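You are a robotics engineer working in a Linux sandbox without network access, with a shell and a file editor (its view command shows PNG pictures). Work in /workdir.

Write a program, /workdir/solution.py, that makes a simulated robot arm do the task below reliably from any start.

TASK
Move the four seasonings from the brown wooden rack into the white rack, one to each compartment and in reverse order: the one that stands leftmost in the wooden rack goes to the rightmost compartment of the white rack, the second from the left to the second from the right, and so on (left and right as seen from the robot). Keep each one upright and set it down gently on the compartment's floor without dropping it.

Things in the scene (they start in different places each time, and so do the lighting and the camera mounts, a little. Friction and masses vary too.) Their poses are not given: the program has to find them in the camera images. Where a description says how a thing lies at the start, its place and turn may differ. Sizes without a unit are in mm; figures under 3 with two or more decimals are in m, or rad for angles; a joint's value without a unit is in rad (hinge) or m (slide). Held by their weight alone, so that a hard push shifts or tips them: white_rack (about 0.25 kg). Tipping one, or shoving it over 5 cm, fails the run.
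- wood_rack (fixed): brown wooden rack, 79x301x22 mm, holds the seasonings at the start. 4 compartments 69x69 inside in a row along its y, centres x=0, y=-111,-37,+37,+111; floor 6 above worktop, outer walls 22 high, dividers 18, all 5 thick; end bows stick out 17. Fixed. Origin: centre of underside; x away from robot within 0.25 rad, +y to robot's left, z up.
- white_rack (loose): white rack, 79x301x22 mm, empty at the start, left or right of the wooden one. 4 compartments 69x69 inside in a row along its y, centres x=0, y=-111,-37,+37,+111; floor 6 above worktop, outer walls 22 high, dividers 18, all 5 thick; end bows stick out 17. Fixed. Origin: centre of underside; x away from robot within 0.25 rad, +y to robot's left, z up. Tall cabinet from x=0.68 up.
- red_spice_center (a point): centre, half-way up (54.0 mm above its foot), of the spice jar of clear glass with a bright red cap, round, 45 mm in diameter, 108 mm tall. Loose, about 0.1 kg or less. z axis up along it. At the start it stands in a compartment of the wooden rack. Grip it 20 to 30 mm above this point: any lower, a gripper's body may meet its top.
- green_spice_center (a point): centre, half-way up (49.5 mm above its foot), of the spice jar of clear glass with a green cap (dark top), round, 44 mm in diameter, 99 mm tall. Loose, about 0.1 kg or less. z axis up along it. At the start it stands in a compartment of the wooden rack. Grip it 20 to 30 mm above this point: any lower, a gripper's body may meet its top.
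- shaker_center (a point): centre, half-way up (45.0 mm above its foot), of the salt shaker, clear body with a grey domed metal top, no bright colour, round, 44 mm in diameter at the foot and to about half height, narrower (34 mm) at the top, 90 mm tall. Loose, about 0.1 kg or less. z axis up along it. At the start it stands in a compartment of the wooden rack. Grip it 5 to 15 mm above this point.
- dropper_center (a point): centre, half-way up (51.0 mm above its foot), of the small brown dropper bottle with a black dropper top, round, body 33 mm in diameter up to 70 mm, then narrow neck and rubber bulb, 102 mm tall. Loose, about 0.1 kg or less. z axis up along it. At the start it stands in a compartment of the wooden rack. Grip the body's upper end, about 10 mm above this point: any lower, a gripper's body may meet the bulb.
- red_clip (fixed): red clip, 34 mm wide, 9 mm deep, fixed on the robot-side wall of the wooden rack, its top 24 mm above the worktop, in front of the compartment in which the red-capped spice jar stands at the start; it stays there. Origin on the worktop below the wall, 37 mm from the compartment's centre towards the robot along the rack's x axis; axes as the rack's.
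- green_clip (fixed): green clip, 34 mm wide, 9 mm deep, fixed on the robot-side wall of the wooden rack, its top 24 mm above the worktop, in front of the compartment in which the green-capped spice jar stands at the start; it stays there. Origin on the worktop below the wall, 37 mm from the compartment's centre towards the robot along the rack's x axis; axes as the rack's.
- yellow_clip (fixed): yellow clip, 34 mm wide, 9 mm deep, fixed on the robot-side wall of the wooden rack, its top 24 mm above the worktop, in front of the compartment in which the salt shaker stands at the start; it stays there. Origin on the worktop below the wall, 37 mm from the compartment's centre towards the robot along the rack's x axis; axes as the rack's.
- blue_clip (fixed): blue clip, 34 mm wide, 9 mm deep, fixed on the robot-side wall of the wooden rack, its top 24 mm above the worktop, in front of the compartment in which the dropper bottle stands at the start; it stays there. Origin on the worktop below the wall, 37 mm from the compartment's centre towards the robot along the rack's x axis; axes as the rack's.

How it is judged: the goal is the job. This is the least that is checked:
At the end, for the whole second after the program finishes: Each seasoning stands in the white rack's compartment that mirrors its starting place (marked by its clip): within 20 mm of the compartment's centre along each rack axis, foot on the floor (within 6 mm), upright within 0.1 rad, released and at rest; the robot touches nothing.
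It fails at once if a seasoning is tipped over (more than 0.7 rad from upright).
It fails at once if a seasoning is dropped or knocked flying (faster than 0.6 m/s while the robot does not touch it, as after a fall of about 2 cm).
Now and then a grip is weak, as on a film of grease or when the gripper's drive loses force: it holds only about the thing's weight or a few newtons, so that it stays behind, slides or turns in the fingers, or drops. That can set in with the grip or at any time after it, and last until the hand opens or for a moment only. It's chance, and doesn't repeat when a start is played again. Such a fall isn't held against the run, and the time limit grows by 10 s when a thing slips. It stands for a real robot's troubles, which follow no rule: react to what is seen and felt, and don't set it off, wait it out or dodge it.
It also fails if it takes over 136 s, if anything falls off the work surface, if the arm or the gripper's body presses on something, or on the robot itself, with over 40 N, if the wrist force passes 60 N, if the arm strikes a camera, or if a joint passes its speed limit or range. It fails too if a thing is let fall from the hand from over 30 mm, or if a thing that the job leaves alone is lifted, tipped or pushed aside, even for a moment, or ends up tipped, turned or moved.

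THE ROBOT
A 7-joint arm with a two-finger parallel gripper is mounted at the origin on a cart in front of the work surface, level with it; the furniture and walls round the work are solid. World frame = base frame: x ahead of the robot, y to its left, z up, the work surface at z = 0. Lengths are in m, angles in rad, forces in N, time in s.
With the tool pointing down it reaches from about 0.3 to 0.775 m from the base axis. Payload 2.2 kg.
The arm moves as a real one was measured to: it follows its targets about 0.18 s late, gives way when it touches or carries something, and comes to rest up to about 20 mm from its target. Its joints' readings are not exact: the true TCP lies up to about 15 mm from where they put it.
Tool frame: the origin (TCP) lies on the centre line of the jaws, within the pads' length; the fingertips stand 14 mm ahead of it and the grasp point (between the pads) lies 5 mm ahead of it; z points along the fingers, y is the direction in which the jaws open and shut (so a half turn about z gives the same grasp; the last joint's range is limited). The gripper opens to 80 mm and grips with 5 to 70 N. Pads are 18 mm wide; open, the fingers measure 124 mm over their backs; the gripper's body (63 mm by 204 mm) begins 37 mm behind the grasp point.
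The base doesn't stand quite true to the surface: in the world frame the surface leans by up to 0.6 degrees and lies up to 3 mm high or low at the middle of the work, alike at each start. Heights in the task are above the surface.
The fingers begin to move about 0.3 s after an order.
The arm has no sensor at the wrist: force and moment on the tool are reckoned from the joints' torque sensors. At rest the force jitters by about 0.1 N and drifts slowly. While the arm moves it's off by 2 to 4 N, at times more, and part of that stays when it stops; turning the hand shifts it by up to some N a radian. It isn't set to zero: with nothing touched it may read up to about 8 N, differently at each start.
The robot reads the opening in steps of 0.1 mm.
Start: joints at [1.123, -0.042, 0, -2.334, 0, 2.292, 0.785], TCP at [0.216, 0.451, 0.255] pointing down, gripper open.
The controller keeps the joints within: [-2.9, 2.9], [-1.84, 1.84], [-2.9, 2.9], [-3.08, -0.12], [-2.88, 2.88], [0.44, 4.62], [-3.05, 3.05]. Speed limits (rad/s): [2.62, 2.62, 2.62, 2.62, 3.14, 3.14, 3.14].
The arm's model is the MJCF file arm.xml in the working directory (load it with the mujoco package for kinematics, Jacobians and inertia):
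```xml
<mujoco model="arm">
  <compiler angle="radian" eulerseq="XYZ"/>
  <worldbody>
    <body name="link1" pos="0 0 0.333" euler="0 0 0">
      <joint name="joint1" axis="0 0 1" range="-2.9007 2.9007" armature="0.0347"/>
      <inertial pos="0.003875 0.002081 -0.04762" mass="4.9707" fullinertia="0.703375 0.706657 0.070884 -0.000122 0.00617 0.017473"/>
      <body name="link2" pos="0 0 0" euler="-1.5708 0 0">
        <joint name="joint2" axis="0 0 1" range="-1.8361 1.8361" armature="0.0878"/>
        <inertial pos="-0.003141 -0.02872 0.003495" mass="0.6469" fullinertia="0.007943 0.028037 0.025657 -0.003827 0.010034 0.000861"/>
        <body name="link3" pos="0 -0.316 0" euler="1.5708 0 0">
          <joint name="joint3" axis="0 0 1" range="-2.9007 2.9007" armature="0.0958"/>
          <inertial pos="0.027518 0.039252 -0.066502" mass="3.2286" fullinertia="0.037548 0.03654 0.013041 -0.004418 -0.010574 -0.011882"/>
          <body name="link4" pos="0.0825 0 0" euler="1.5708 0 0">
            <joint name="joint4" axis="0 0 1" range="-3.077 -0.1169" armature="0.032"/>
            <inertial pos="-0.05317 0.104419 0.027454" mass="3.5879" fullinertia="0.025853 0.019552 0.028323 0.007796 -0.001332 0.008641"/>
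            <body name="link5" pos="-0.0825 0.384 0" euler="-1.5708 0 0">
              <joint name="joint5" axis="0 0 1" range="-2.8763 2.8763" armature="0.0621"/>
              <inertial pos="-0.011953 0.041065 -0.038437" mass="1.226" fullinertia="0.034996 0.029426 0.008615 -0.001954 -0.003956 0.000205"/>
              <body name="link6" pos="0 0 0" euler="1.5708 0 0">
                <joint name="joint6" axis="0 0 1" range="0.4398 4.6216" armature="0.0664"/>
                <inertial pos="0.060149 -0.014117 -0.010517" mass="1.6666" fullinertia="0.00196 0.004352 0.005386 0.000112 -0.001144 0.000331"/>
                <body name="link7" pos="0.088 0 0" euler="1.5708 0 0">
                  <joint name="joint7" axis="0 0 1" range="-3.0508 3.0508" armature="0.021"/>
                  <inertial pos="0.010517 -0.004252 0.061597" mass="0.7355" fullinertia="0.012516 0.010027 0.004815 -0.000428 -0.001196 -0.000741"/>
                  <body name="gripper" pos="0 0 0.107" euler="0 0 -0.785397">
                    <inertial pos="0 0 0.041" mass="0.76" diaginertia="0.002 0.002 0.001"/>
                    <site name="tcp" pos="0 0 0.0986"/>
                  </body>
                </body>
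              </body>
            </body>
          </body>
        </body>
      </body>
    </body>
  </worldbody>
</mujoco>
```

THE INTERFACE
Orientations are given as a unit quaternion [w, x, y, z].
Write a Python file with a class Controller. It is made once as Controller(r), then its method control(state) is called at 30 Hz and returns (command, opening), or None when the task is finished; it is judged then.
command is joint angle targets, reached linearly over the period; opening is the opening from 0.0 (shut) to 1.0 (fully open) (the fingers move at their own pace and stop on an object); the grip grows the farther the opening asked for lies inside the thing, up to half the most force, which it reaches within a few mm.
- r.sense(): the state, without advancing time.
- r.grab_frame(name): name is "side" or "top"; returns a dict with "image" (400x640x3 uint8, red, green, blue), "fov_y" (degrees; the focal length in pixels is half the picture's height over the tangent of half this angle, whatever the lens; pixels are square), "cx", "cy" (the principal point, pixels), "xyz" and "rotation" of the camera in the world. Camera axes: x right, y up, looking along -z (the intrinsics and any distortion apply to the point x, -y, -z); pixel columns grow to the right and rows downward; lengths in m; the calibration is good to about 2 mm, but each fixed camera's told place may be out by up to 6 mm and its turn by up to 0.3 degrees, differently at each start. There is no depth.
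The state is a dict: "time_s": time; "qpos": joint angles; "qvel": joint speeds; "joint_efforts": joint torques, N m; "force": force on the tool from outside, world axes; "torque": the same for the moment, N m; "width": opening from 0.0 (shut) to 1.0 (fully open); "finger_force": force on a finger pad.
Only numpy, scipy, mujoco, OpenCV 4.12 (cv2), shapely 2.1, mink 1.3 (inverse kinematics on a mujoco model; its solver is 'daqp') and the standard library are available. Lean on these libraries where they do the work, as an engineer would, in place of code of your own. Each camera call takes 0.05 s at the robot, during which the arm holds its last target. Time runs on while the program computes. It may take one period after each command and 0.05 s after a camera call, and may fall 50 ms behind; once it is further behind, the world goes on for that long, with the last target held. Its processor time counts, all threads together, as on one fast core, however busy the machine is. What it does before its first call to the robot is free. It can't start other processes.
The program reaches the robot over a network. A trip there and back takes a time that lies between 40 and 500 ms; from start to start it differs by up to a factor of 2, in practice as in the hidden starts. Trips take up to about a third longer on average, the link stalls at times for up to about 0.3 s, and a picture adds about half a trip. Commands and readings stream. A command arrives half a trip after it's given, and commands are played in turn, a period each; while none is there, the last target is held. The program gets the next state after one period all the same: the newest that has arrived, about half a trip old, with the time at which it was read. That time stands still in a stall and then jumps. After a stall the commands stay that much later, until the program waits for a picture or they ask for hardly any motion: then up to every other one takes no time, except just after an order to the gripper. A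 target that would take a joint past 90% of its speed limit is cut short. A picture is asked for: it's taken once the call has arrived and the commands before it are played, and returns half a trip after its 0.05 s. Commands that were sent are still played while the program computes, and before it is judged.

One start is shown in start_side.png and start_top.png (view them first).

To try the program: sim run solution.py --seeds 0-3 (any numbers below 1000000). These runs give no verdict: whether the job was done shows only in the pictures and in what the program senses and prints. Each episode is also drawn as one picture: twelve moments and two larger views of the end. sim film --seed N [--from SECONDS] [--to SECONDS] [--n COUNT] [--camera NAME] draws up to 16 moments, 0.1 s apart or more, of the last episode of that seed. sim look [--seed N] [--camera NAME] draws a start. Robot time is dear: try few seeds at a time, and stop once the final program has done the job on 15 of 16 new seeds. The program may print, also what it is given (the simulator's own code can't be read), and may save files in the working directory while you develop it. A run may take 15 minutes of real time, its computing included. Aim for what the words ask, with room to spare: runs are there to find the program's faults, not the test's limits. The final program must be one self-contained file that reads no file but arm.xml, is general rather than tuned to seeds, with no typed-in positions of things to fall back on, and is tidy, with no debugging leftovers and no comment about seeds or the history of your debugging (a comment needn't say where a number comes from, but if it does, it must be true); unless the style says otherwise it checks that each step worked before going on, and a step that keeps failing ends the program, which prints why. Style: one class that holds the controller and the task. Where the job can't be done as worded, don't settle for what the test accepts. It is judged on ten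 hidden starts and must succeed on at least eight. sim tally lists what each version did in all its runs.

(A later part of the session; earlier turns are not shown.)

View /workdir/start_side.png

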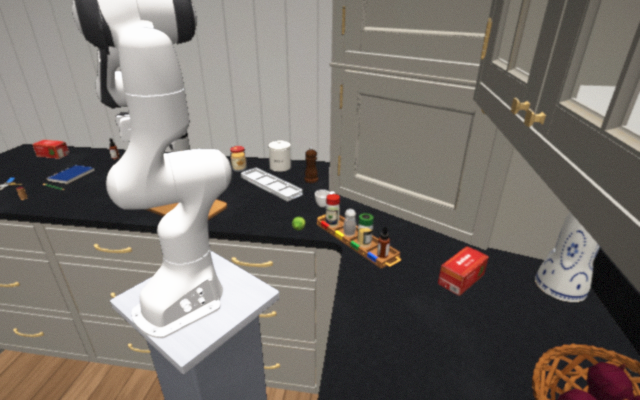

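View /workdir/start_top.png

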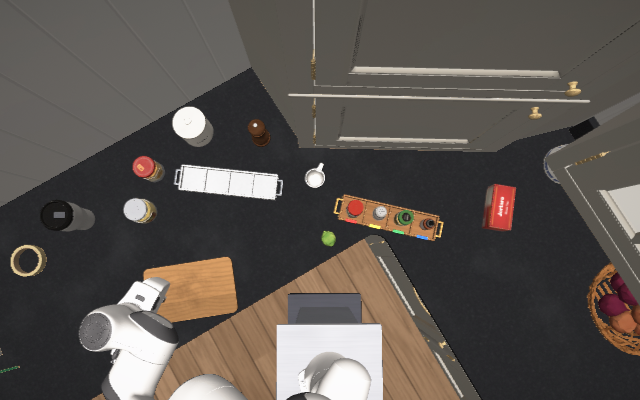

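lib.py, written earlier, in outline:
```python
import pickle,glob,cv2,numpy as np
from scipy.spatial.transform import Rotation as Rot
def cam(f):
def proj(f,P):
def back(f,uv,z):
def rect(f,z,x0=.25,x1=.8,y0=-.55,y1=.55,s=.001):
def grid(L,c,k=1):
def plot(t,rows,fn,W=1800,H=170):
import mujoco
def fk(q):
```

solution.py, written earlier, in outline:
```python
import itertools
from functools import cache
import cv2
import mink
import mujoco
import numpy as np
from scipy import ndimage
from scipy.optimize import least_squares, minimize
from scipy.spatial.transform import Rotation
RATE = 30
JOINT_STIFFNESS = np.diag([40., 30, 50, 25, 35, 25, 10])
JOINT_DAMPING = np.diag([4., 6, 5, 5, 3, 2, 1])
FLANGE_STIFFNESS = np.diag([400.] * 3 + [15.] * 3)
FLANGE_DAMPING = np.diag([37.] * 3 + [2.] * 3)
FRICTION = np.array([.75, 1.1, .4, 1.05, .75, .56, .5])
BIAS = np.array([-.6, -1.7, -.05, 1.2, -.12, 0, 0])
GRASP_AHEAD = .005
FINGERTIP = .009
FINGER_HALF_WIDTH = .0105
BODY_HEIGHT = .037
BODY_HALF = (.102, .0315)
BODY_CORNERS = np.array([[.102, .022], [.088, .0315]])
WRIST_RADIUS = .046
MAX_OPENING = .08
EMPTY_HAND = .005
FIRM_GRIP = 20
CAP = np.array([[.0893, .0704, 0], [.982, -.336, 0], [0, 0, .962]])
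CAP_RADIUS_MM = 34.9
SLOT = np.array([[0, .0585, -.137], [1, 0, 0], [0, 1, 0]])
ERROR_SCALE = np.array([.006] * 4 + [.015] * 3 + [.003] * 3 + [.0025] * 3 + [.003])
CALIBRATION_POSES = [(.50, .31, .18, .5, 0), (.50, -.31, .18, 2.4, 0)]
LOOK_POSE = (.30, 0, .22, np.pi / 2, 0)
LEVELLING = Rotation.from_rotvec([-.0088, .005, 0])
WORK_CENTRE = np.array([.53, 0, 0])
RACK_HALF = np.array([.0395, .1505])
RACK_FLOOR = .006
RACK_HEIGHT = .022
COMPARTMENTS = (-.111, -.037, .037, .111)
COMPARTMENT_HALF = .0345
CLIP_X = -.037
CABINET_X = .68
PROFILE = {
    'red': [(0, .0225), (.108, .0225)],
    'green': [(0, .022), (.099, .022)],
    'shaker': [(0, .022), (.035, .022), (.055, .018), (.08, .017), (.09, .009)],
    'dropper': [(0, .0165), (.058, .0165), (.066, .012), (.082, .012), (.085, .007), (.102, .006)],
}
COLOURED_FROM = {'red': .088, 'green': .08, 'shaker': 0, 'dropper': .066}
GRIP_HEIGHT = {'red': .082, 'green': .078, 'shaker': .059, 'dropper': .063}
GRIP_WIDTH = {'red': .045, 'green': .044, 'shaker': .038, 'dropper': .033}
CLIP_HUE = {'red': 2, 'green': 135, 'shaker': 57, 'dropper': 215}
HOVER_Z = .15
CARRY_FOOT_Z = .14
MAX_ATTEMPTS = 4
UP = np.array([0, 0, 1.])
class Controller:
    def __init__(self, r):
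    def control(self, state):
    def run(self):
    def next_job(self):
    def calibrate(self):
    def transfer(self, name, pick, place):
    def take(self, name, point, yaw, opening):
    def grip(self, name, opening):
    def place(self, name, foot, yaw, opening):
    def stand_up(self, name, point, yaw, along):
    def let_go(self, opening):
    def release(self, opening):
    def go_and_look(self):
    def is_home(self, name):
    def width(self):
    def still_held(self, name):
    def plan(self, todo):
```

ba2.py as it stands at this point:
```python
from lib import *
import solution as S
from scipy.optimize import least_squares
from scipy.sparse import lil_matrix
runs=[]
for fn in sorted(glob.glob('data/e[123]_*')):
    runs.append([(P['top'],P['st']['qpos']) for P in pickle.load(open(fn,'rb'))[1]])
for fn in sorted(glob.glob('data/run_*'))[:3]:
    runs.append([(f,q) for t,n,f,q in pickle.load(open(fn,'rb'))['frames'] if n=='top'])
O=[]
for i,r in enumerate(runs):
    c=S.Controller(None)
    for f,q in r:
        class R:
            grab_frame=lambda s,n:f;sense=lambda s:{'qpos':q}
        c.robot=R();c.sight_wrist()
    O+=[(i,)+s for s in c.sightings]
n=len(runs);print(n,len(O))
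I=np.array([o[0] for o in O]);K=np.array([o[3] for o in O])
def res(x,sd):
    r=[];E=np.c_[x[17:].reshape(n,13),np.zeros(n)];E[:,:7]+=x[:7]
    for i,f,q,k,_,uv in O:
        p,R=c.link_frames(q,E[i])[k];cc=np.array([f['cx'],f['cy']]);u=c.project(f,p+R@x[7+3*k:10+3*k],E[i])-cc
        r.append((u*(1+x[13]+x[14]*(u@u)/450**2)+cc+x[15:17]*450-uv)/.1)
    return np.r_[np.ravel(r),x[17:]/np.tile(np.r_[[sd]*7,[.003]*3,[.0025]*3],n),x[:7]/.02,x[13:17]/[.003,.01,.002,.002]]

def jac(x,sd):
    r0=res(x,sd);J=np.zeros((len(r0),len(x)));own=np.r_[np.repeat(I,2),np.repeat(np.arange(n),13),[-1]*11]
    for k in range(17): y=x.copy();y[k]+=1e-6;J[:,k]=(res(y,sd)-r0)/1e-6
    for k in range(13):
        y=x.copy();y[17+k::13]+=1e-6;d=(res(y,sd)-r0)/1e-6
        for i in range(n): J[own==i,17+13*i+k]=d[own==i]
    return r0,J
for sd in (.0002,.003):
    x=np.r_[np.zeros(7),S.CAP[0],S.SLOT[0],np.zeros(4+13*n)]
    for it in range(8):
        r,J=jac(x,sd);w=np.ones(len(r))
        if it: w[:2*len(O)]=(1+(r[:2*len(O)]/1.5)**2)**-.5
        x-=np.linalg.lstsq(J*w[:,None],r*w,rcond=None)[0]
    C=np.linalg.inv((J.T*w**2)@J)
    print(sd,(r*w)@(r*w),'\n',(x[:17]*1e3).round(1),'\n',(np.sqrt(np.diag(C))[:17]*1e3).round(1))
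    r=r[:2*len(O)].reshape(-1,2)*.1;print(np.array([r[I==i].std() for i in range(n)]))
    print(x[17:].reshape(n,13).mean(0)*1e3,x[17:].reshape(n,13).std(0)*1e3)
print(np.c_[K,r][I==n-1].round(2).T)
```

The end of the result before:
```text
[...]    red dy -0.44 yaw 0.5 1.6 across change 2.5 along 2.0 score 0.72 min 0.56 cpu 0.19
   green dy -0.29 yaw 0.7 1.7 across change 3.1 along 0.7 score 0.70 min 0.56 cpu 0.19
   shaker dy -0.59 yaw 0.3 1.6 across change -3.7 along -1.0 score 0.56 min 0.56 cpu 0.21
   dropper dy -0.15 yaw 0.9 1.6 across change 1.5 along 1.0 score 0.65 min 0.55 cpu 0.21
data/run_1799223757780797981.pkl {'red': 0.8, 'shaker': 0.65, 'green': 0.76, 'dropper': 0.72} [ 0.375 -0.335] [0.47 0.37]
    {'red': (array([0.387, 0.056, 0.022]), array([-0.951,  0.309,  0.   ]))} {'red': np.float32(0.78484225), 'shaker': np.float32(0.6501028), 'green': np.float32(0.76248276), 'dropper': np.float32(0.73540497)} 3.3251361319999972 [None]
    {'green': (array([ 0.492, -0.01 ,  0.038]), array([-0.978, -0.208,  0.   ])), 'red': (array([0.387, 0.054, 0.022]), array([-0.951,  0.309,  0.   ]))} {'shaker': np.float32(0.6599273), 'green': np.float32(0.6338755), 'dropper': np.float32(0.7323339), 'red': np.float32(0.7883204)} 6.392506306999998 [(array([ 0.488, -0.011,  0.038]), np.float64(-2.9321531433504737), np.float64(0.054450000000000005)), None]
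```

```bash
cd /workdir; cat > t8.py <<'E'
from lib import *
import solution as S,sys,time
cases=[]
for fn in sorted(glob.glob('data/run_*')):
    D=pickle.load(open(fn,'rb'));F=[x for x in D['frames'] if x[1]=='top'];c=S.Controller(None)
    if len(F)>12 or len(F)<5: continue
    c.errors=D['errors'];c.survey(F[3][2]);o=c.match;st=[]
    def mm(*a):
        if a[1]=='shaker' and not st: st.append(a)
        r=o(*a);return (1,)+r[1:]
    c.match=mm;c.find_seasonings(F[3][2]);cases.append((o,st.pop(),c))
    c.feet=dict(c.homes);c.find_seasonings(F[-1][2]);a=st.pop()
    if o(*a)[0]>.45: cases.append((o,a,c))
L=[]
for o,a,c in cases[:24]:
    s,ce,ax=o(*a);u=c.project(a[0],ce);im=crop(a[0],u,15,8);cv2.putText(im,'%.2f'%s,(2,14),0,.5,(0,255,0))
    for ring in c.rings('shaker',ce,ax)[[0,3]]: cv2.polylines(im,[np.int32((c.project(a[0],ring)-u+15)*8)],True,(0,0,255))
    L.append(np.vstack([im,crop({'image':np.uint8(np.dstack([a[4],a[5],a[5]])*255)},u,15,8)]))
cv2.imwrite('a.png',grid(L,8))
for P in ([(0, .022), (.035, .022), (.055, .018), (.08, .017), (.09, .009)],[(0, .019), (.02, .022), (.055, .018), (.08, .017), (.09, .009)],[(0, .019), (.015, .022),(.035,.022), (.055, .018), (.08, .018), (.09, .011)],[(0, .017), (.015, .021),(.035,.021), (.055, .018), (.08, .018), (.09, .011)]):
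    S.PROFILE['shaker']=P;R=[o(*a) for o,a,c in cases]
    if 'b' not in dir(): b=np.array([r[1][1] for r in R])
    print(np.mean([r[0] for r in R]),min(r[0] for r in R),np.polyfit(b,[r[1][1] for r in R]-b,1))
o,a,c=cases[0];t=time.process_time();[o(*a) for _ in range(10)];print((time.process_time()-t)/10)
E
python t8.py
```

View /workdir/a.png

```text
0.27303723 0.23637788 [0. 0.]
0.3253597 0.29500347 [-0.007 -0.001]
0.2895333 0.25362444 [-0.009 -0.   ]
0.32764328 0.29137668 [-0.01 -0.  ]
0.01726014330000005
```

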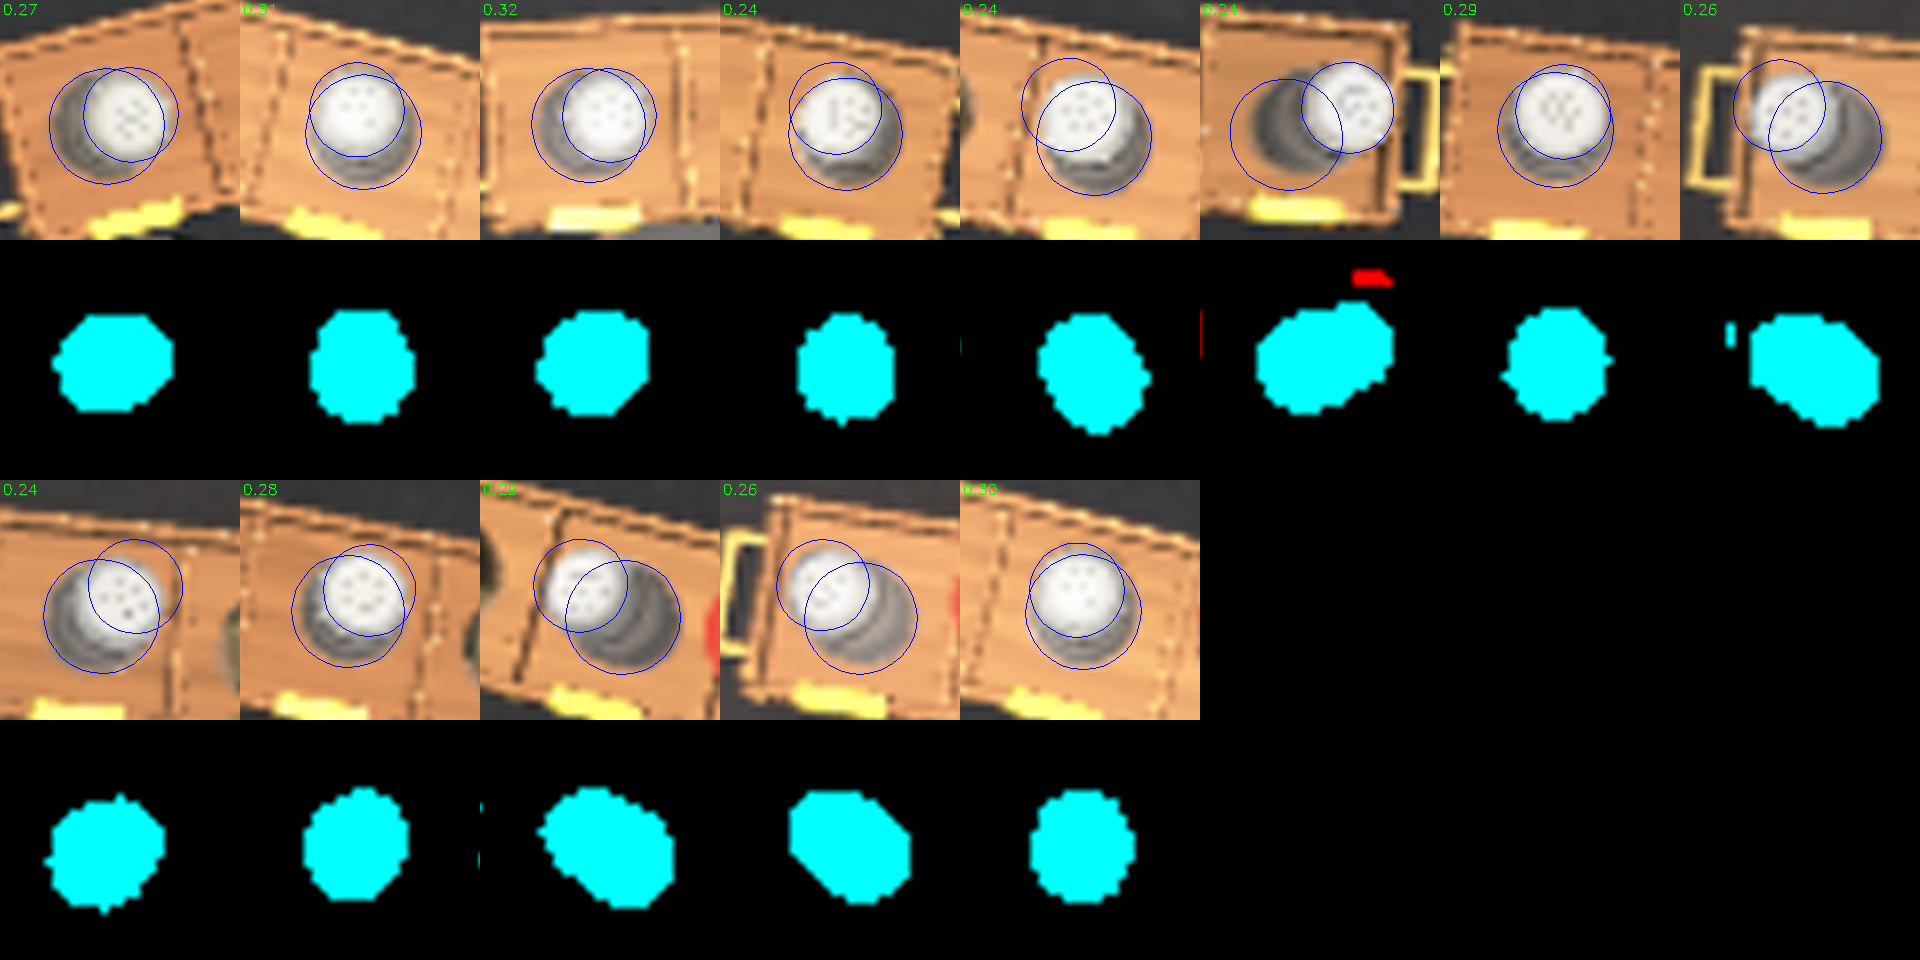

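```bash
cd /workdir; python - <<'E'
s=open('t8.py').read()
s=s.replace("st.append(a)","st.append(a[:4]+(a[4].copy(),a[5]))")
s=s[:s.index("L=[]")]+'''
print(len(cases))
P=np.array([(0, .019), (.015, .021),(.035,.021), (.055, .018), (.075, .017), (.09, .007)])
def ev(P):
    S.PROFILE['shaker']=P.tolist();R=[o(*a) for o,a,c in cases];return np.mean([r[0] for r in R]),min(r[0] for r in R),np.array([r[1][1] for r in R])
b=ev(np.array([(0, .022), (.035, .022), (.055, .018), (.08, .017), (.09, .009)]))[2]
for it in range(2):
  for k in range(6):
    opts=[]
    for d in(-.003,-.0015,0,.0015):
        Q=P.copy();Q[k,1]+=d;opts.append((ev(Q)[0],Q))
    P=max(opts,key=lambda x:x[0])[1]
  r=ev(P);print(P[:,1]*1e3,r[:2],np.polyfit(b,r[2]-b,1))
'''
open('t8.py','w').write(s)
E
python t8.py
```

```text
22
[16.  18.  19.5 18.  17.   4. ] (np.float32(0.80689454), np.float32(0.6815214)) [-0.016  0.   ]
[13.  18.  19.5 18.  17.   1. ] (np.float32(0.811466), np.float32(0.71275246)) [-0.017  0.   ]
```

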